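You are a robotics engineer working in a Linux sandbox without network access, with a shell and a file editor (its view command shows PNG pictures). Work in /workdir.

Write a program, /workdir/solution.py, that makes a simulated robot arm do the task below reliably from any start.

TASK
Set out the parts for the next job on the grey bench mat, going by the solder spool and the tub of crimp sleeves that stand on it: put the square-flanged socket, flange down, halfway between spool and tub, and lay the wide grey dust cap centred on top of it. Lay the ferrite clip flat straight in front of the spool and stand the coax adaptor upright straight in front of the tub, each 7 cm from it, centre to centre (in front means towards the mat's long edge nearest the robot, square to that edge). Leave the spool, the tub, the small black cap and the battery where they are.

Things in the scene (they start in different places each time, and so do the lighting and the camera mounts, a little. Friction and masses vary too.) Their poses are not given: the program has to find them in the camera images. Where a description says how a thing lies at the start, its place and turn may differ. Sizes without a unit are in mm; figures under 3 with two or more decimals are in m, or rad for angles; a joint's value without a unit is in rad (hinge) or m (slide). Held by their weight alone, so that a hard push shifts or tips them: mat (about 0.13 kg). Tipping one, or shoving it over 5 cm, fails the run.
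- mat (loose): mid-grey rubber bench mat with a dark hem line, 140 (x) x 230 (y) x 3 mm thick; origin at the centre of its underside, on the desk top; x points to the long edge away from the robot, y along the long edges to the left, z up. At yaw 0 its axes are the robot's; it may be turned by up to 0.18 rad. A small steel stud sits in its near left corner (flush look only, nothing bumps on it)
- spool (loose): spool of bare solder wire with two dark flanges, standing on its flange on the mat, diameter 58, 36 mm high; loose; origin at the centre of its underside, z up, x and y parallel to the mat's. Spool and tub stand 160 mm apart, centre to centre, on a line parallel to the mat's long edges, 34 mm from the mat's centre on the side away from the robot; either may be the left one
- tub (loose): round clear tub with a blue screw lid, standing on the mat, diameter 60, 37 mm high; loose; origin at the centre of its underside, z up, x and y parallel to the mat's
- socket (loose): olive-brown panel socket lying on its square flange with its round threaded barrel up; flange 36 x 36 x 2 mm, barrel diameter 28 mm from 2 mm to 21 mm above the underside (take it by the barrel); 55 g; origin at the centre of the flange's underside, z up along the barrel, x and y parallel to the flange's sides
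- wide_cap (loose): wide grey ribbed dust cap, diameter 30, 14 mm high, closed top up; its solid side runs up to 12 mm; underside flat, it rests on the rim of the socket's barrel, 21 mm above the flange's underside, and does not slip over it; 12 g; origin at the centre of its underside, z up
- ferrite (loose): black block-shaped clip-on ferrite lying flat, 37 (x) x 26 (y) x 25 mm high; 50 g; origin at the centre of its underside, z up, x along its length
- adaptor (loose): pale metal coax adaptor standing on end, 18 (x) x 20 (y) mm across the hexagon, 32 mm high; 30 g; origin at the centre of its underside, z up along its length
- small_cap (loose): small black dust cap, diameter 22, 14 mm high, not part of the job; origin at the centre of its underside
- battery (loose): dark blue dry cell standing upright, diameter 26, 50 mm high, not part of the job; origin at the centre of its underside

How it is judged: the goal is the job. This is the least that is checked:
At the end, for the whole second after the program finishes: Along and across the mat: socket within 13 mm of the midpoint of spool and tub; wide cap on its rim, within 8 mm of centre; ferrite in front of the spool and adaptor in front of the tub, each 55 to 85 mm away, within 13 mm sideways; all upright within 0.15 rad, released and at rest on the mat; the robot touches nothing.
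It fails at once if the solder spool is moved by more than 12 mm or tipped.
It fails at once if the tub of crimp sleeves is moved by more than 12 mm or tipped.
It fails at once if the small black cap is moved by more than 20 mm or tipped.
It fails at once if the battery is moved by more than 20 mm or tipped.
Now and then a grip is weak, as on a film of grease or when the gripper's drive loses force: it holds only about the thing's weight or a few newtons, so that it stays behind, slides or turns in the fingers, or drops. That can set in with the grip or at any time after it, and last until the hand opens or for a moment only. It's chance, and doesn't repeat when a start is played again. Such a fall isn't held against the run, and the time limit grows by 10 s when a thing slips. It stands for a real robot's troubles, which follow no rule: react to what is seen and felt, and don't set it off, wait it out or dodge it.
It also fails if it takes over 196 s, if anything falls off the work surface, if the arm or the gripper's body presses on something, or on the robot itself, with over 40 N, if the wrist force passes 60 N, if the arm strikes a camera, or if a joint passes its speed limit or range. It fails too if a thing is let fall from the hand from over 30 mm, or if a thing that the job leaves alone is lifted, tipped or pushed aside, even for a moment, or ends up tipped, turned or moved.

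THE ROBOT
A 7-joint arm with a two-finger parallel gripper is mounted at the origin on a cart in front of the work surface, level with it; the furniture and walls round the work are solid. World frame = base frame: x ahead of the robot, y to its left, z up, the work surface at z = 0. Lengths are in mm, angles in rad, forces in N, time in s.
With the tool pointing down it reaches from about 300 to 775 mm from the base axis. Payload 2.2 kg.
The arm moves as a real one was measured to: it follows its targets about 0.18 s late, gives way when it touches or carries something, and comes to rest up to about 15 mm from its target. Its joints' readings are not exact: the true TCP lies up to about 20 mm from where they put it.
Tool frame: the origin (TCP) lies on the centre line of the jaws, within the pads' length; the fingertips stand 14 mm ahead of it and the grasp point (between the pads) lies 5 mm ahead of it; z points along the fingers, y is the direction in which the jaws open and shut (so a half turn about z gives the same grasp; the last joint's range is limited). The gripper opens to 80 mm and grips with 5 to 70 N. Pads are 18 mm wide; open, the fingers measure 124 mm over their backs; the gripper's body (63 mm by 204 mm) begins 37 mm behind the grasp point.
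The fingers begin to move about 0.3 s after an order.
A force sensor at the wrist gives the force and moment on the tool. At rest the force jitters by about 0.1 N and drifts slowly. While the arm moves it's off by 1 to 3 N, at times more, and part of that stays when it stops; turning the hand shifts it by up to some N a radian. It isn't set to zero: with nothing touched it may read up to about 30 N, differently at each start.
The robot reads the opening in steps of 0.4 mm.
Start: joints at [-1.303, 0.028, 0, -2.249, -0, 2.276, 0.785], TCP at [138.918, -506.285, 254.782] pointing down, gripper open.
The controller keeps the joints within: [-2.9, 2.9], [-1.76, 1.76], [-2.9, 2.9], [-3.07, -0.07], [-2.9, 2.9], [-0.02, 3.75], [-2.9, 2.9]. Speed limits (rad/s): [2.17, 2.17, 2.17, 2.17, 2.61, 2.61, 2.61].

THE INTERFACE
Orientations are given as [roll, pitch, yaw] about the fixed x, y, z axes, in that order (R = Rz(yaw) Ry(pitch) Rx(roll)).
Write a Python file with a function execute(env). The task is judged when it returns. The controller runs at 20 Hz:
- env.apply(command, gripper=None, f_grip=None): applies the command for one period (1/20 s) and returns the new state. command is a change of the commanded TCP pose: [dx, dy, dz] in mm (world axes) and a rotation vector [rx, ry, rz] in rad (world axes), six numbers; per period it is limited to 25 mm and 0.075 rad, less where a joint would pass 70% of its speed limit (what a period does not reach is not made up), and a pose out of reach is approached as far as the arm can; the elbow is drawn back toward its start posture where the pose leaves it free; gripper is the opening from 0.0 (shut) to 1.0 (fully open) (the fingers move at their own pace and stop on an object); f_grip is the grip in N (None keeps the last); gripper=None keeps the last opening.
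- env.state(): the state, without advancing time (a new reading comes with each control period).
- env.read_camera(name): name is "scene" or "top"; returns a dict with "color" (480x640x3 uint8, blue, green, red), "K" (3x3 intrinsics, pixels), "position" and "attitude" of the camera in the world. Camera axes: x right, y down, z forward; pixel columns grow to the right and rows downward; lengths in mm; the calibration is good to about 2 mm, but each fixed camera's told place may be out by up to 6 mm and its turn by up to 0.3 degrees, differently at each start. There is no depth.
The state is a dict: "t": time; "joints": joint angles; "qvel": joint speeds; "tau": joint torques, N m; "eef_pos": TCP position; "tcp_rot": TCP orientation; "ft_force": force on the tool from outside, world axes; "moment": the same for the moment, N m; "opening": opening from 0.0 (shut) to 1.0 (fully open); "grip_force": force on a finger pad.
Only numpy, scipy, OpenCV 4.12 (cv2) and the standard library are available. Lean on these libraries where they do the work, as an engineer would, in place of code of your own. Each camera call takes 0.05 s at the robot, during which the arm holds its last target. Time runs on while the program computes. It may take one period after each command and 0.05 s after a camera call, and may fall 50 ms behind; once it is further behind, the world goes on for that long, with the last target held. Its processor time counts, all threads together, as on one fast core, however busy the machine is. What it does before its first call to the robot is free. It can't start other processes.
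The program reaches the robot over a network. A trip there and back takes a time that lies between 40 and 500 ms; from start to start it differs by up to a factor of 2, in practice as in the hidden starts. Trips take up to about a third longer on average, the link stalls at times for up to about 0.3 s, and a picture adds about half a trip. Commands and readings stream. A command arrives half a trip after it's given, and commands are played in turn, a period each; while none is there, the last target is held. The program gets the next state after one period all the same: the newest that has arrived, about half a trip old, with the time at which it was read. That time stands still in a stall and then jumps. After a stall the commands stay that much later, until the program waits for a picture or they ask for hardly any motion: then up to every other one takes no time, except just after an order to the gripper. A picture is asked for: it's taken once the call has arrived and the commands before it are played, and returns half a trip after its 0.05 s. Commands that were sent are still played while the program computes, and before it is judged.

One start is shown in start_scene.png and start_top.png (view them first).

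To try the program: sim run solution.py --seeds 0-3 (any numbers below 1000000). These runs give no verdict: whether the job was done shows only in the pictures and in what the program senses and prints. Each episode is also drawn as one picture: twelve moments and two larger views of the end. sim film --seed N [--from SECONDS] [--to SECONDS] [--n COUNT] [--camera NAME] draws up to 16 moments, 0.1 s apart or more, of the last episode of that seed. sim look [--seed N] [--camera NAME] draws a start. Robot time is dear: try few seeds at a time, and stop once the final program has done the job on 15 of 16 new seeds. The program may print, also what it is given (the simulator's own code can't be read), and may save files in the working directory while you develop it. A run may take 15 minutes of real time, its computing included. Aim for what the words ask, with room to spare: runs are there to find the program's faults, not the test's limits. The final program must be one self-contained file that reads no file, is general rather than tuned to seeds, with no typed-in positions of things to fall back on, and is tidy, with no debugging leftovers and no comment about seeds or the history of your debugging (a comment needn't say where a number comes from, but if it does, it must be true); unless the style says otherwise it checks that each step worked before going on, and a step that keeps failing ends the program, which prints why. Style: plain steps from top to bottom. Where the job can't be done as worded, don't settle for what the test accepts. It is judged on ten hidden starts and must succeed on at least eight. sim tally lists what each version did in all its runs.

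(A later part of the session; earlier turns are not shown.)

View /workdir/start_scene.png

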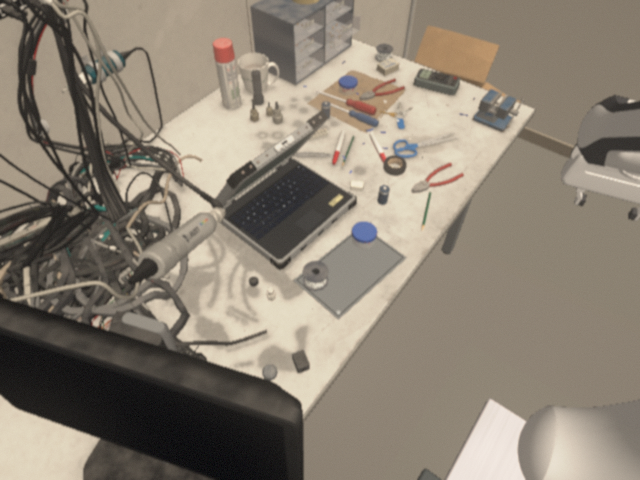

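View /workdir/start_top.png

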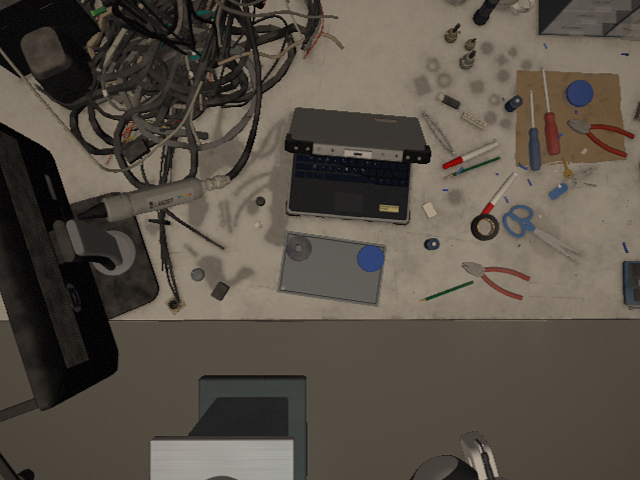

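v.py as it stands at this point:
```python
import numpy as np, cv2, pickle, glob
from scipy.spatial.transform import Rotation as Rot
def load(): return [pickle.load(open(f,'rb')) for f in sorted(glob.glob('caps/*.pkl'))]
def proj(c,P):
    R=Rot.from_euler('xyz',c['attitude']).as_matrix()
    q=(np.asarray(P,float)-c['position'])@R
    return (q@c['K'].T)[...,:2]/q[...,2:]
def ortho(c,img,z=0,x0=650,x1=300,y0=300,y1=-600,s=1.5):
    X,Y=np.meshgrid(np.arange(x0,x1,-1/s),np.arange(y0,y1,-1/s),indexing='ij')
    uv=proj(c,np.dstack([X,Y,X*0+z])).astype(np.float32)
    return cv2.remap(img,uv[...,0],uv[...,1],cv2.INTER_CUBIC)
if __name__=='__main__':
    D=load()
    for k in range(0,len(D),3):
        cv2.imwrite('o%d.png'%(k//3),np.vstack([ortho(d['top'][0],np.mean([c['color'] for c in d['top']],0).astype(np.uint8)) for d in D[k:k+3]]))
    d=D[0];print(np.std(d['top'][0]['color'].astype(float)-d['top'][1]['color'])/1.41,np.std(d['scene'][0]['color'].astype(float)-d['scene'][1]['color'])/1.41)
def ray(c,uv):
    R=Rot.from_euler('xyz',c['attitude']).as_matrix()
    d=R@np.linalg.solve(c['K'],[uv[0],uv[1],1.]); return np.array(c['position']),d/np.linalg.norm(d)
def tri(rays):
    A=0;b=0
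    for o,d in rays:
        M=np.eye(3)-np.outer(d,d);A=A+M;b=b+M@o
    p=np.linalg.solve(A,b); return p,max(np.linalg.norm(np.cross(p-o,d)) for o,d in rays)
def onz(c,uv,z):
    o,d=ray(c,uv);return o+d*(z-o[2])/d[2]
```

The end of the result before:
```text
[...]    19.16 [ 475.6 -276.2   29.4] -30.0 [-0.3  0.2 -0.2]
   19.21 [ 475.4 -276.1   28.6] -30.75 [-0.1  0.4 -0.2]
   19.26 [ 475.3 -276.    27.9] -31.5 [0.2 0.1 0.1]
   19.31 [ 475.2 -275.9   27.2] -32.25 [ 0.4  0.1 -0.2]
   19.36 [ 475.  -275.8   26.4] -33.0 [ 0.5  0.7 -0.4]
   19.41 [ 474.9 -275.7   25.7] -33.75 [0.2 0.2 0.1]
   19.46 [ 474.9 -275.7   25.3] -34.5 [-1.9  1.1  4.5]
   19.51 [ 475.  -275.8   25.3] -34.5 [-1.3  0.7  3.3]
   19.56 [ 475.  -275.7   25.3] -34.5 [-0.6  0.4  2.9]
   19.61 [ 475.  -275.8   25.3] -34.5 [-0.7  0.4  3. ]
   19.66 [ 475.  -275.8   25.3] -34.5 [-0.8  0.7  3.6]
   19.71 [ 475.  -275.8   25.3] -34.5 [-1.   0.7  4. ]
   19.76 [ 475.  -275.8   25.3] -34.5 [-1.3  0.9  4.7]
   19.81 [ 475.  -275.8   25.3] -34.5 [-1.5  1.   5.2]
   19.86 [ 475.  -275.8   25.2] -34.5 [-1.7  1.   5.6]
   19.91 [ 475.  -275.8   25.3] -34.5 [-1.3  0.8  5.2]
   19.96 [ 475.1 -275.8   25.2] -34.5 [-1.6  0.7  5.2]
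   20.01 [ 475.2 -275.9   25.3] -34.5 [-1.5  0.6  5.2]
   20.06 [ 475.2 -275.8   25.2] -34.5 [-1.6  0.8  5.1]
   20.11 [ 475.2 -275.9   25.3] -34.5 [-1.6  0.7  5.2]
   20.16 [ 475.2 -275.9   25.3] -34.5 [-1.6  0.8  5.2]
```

```bash
cd /workdir; mkdir -p looks; time (for s in $(seq 100 169); do for c in top scene; do f=$(sim look --seed $s --camera $c | awk '{print $2}'); mv $f looks/${c}_$s.png; done; done); ls looks | wc -l
cat > mk.py <<'E'
from v import *
D=load();out=[]
sift=cv2.SIFT_create(contrastThreshold=0.015)
refs={}
for n in('top','scene'):
    c=D[3][n][0];g=cv2.cvtColor(c['color'],6);k,d=sift.detectAndCompute(g,None)
    P=np.array([onz(c,p.pt,2) for p in k]);ok=(P[:,0]>410)&(P[:,0]<1100)&(P[:,1]<140)&(P[:,1]>-900)&~((P[:,0]>640)&(P[:,1]>-450))
    refs[n]=(c,P[ok],d[ok])
for s in range(100,170):
    e={}
    for n in refs:
        c,P,d0=refs[n];im=cv2.imread(f'looks/{n}_{s}.png');k,d=sift.detectAndCompute(cv2.cvtColor(im,6),None)
        m=[a for a,b in cv2.BFMatcher().knnMatch(d0,d,k=2) if a.distance<.8*b.distance]
        X=np.array([P[a.queryIdx] for a in m]);U=np.array([k[a.trainIdx].pt for a in m])
        from scipy.optimize import least_squares
        x0=np.r_[c['position'],c['attitude']]
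        H,inl=cv2.findHomography(X[:,:2],U,cv2.RANSAC,1.5);inl=inl[:,0]>0
        f=lambda x:np.r_[(proj(dict(K=c['K'],position=x[:3],attitude=x[3:]),X[inl])-U[inl]).ravel(),(x-x0)[:3]/40]
        r=least_squares(f,x0,x_scale=[1,1,1,.001,.001,.001],loss='soft_l1')
        e[n]=[dict(K=c['K'],position=r.x[:3],attitude=r.x[3:],color=im)]
        if inl.sum()<15: print(s,n,inl.sum())
    out.append(e)
pickle.dump(D+out,open('all.pkl','wb'))
A=D+out
for k in range(0,80,20):
    ims=[]
    for i,d in enumerate(A[k:k+20]):
        im=ortho(d['top'][0],d['top'][0]['color'],15,700,400,170,-200,1.3);im=np.clip(im*(150/np.median(im)),0,255).astype(np.uint8)
        cv2.putText(im,str(k+i),(5,385),0,.7,(0,0,255),2);ims.append(im)
    cv2.imwrite('m%d.png'%(k//20),np.vstack([np.hstack(ims[j:j+4]) for j in range(0,20,4)]))
E
python3 mk.py
```

View /workdir/m0.png

View /workdir/m1.png

```text
140

real	5m38.622s
user	0m5.729s
sys	0m1.704s
```

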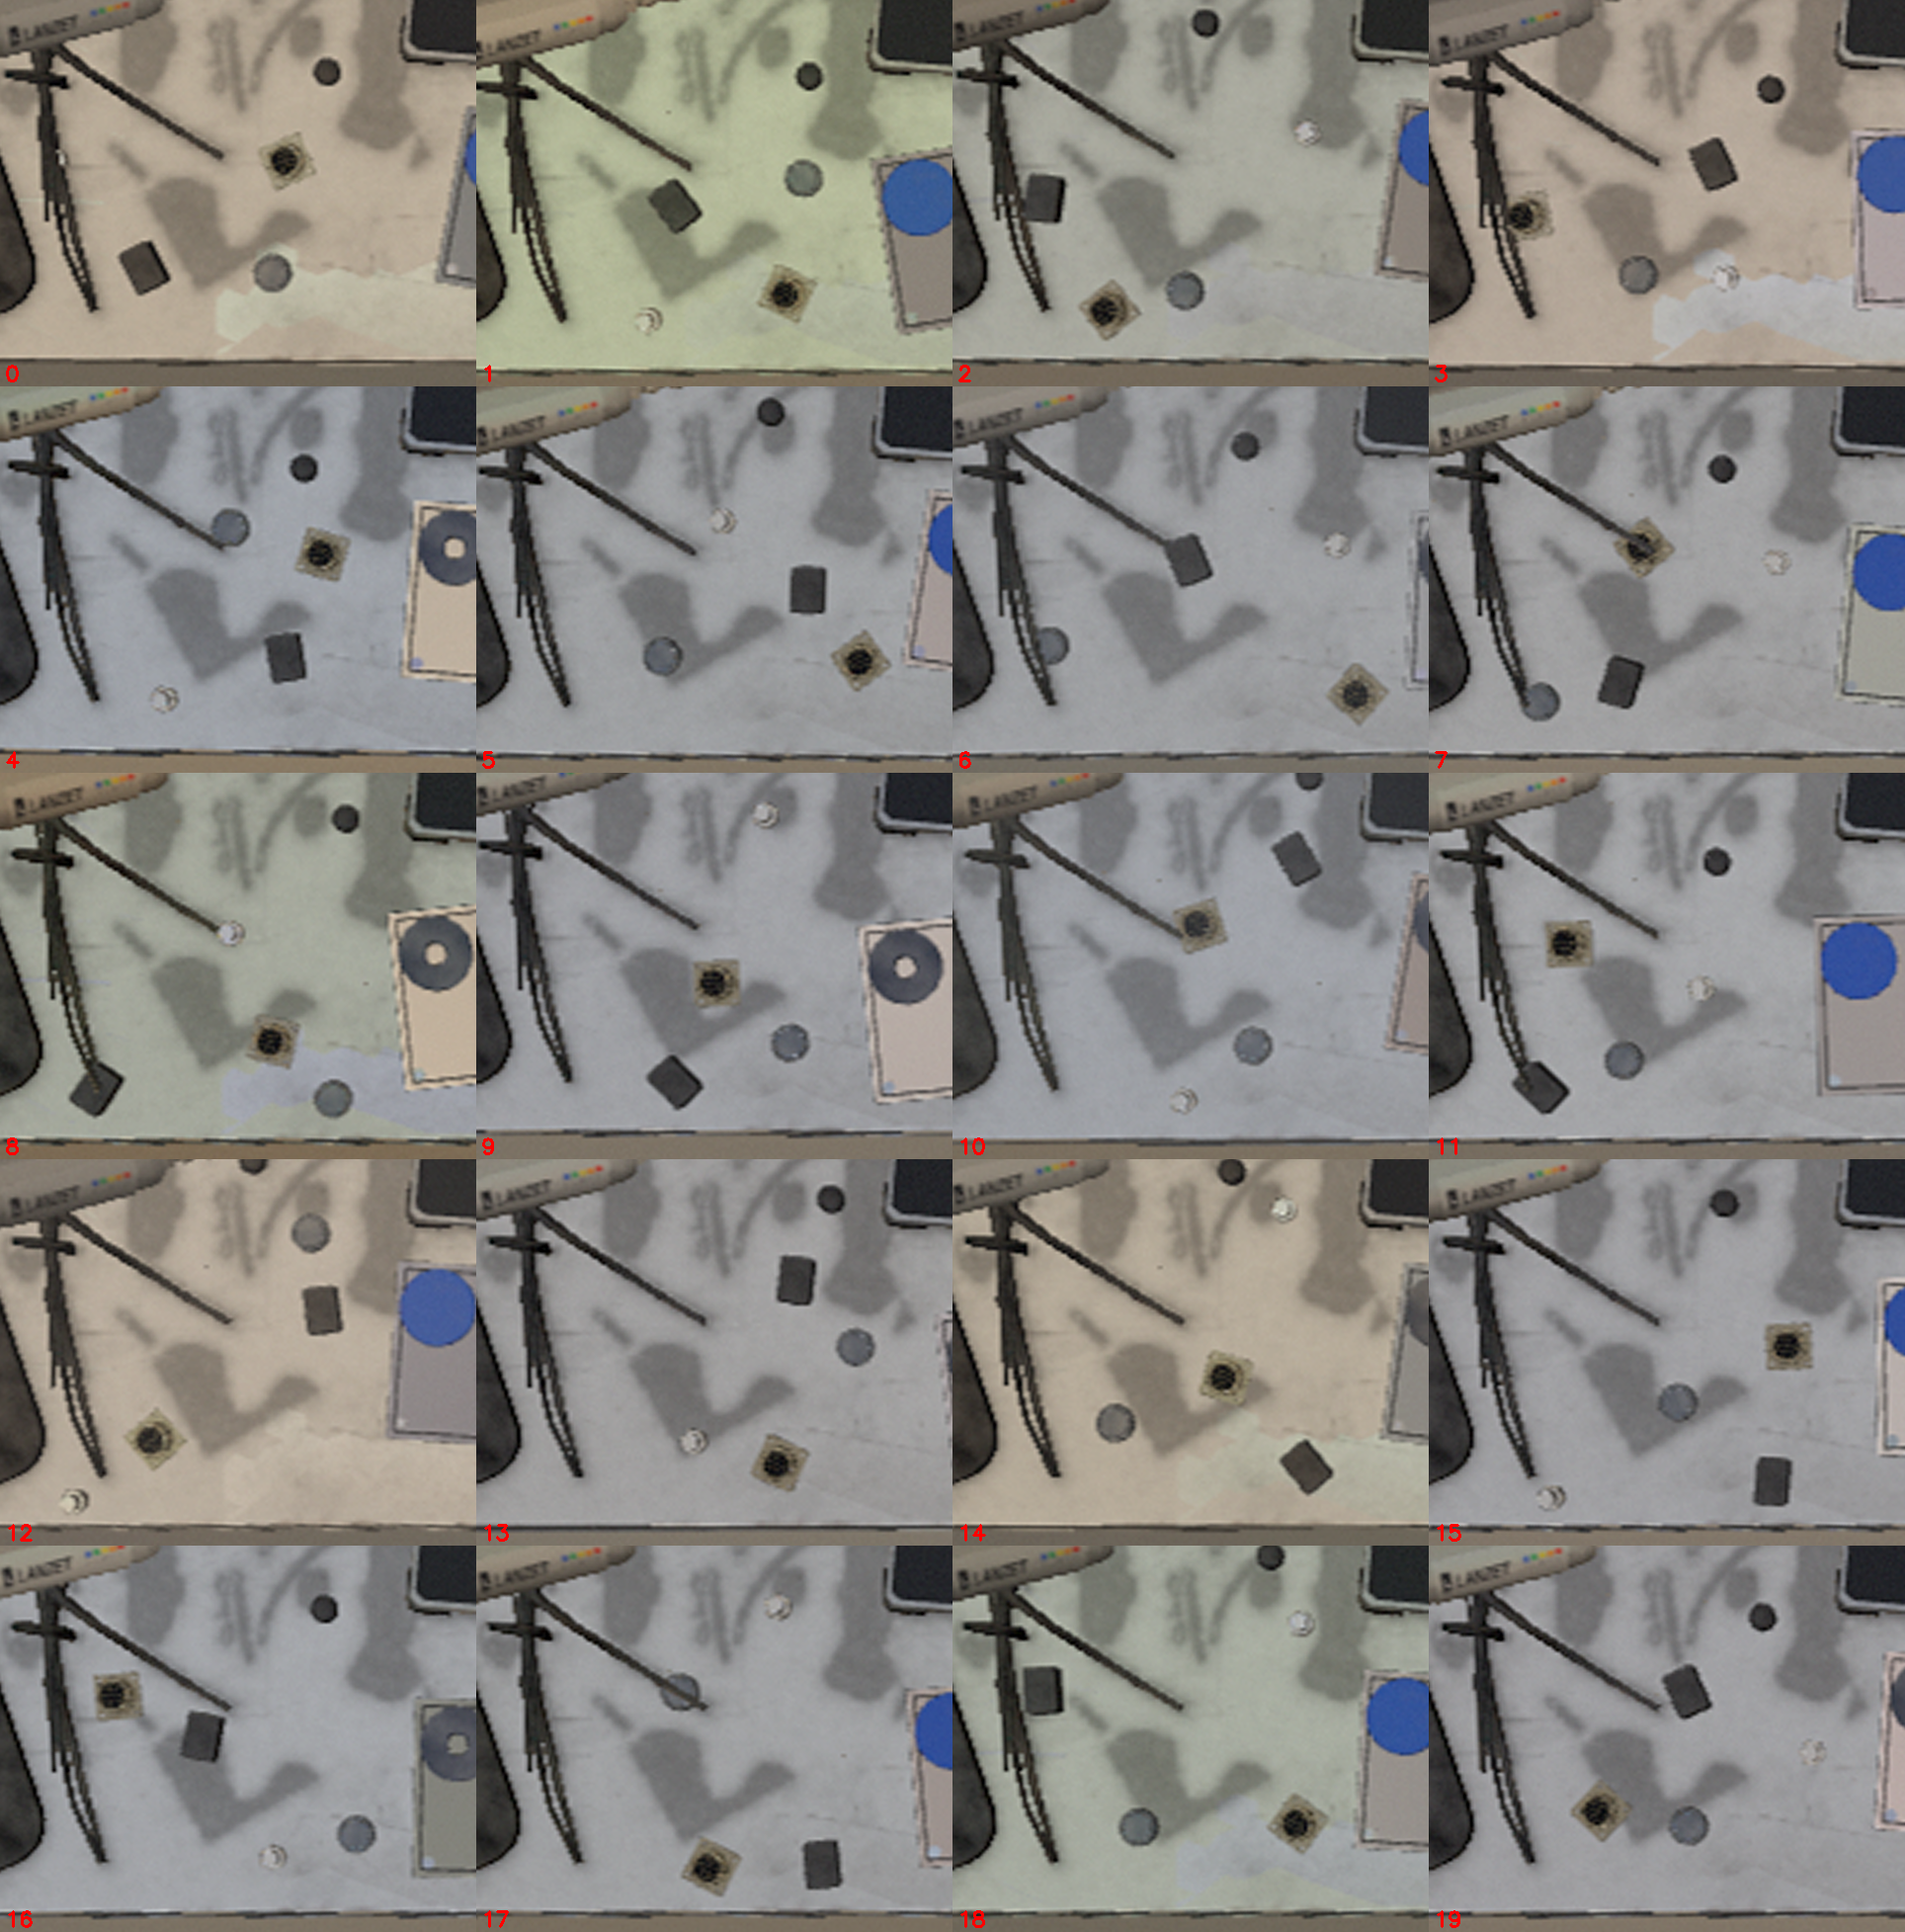

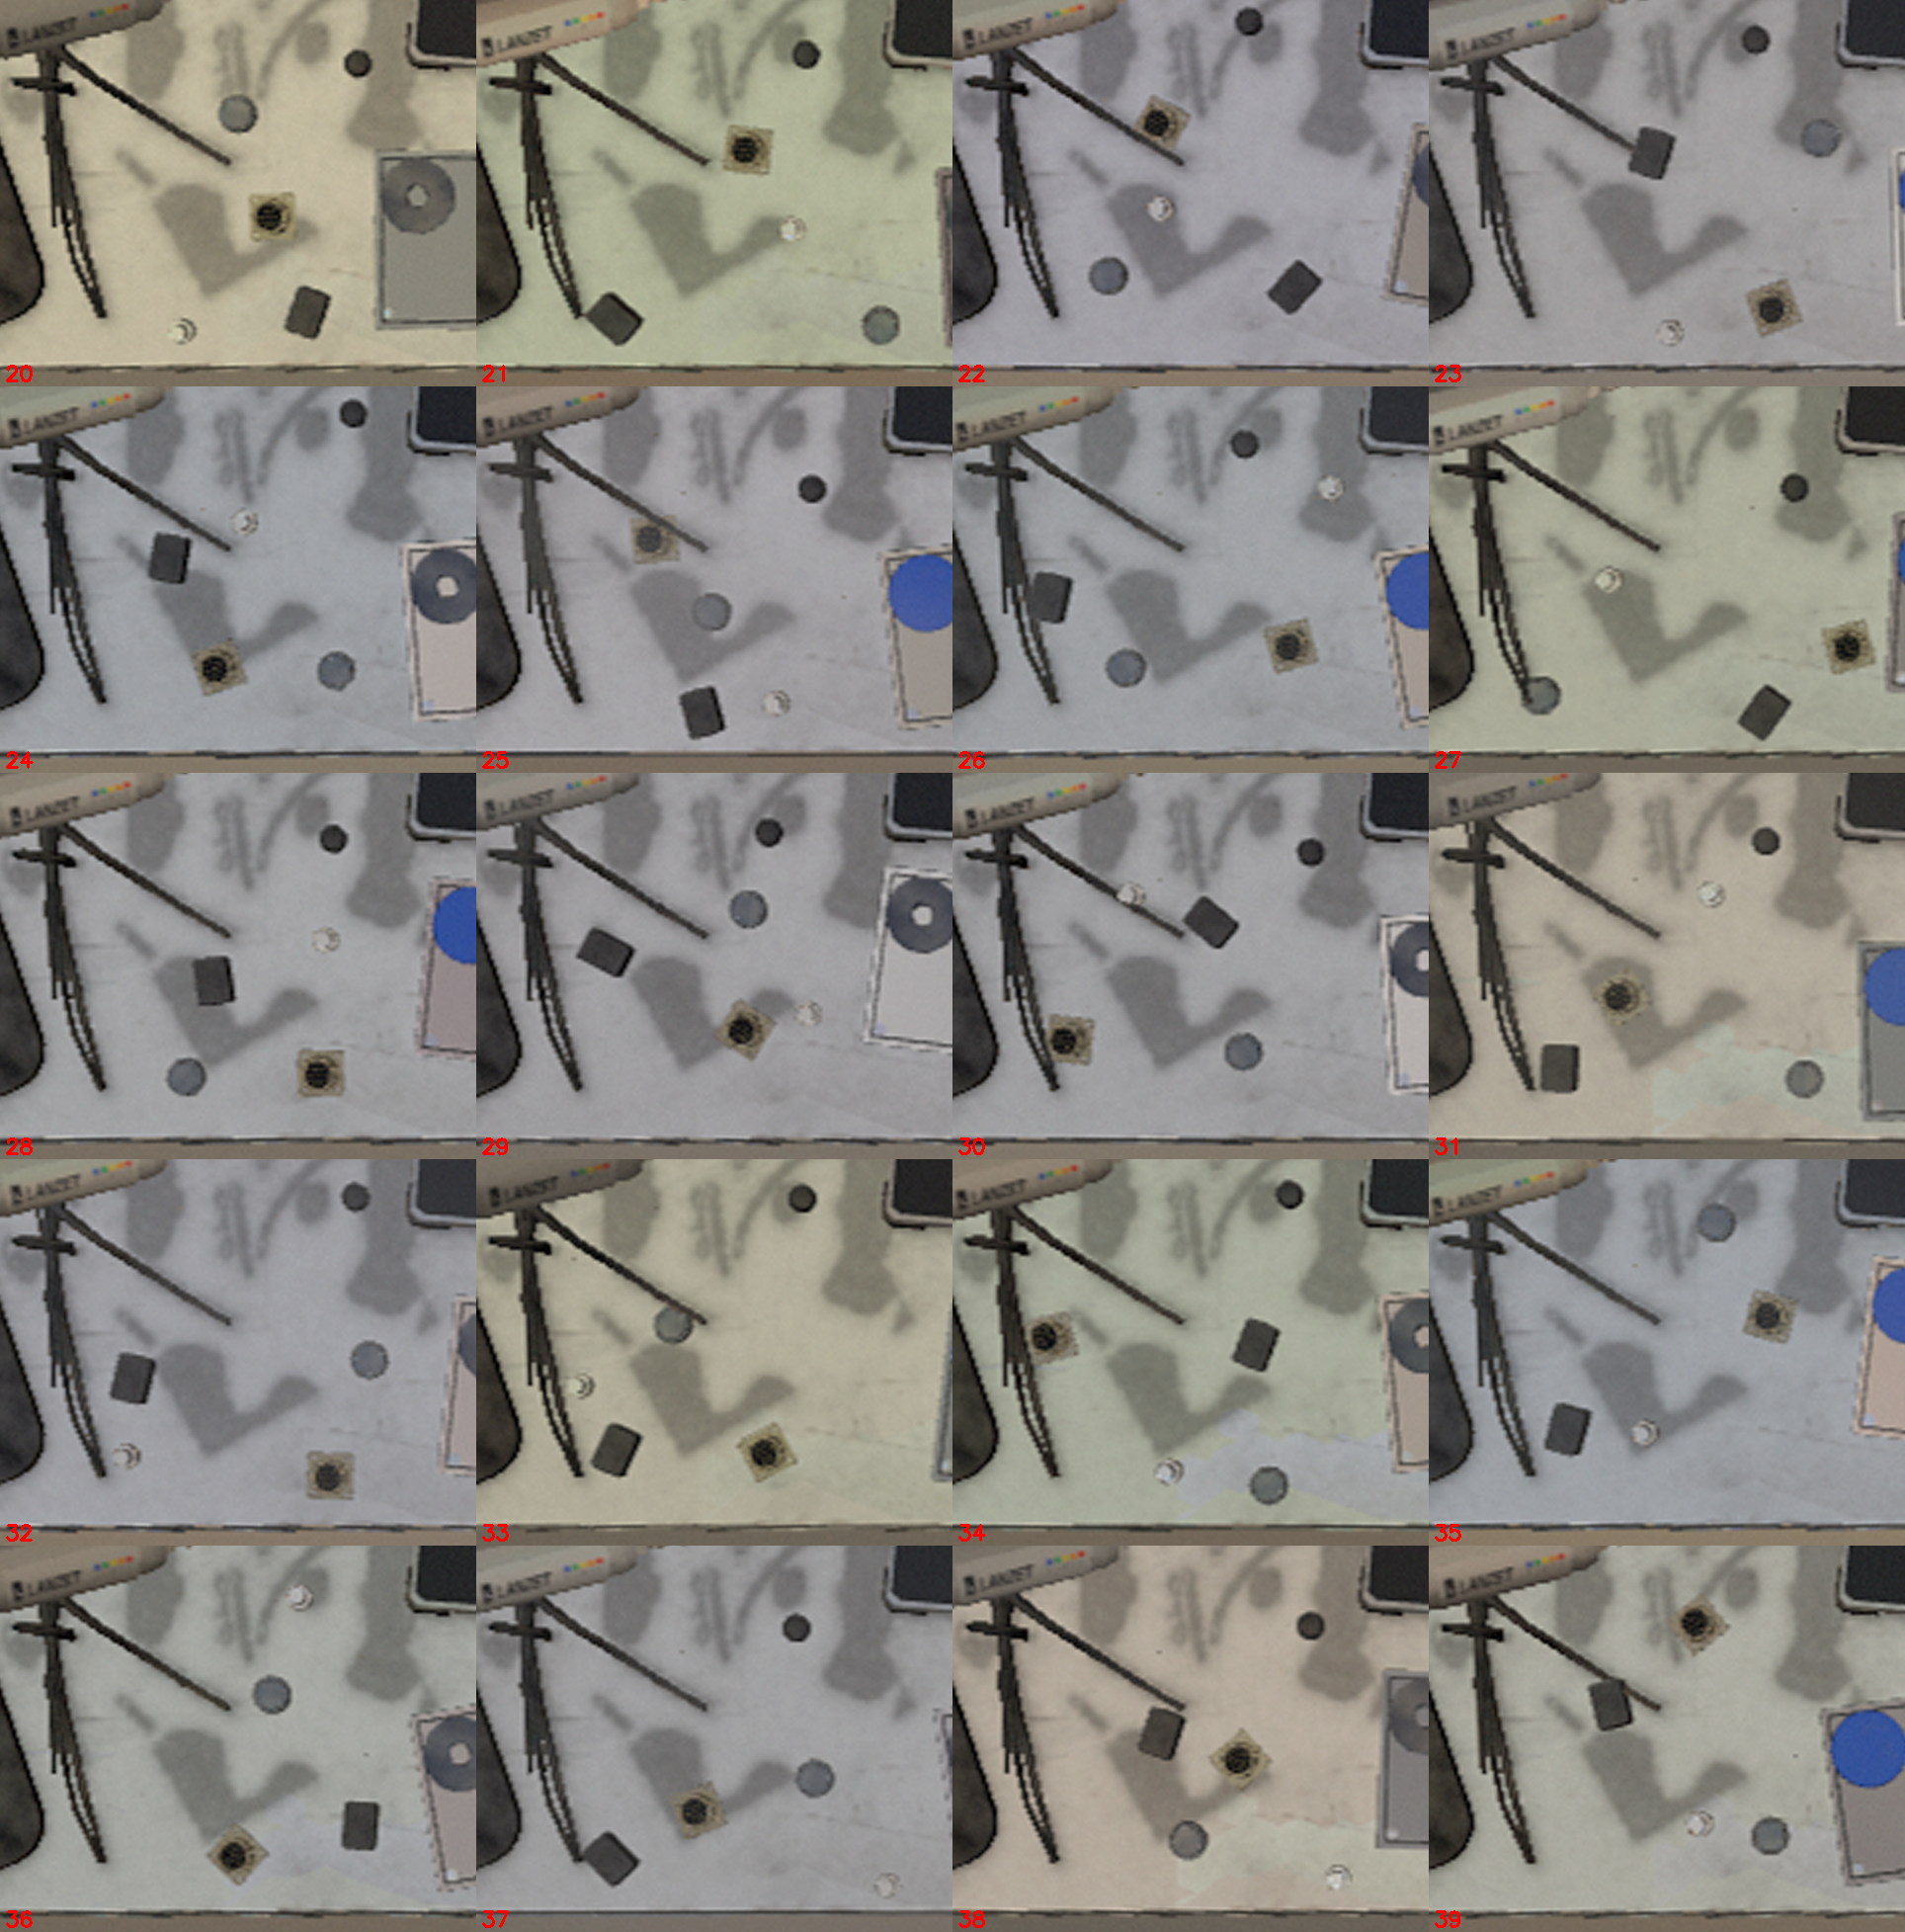

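```bash
cd /workdir; cat > p1.py <<'E'
from v import *
A=pickle.load(open('all.pkl','rb'))
ims=[];ims2=[]
for i,d in enumerate(A):
    c=d['top'][0];im=ortho(c,c['color'],30,690,425,135,-165,1).astype(np.float32)
    desk=np.median(im,(0,1));g=(im/desk).mean(2)
    b=cv2.GaussianBlur(g,(0,0),2.5)
    m=np.ones_like(b);m[:60,:140]=0;m[:70,-20:]=0
    sc=(b-np.maximum(cv2.medianBlur((np.clip(g,0,2)*120).astype(np.uint8),41)/120,.97))*m
    _,mx,_,l=cv2.minMaxLoc(sc);P=[690-l[1],135-l[0],30]
    t=cv2.resize(cv2.getRectSubPix(c['color'],(20,20),tuple(proj(c,P).round()-.5)),None,fx=7,fy=7,interpolation=0)
    t=np.clip(t*(150/desk),0,255).astype(np.uint8);cv2.putText(t,'%d %.2f'%(i,mx),(2,14),0,.5,(0,0,255),1);ims.append(t)
cv2.imwrite('a.png',np.vstack([np.hstack(ims[j:j+10]) for j in range(0,80,10)]))
E
python3 p1.py
```

View /workdir/a.png

View /workdir/m2.png

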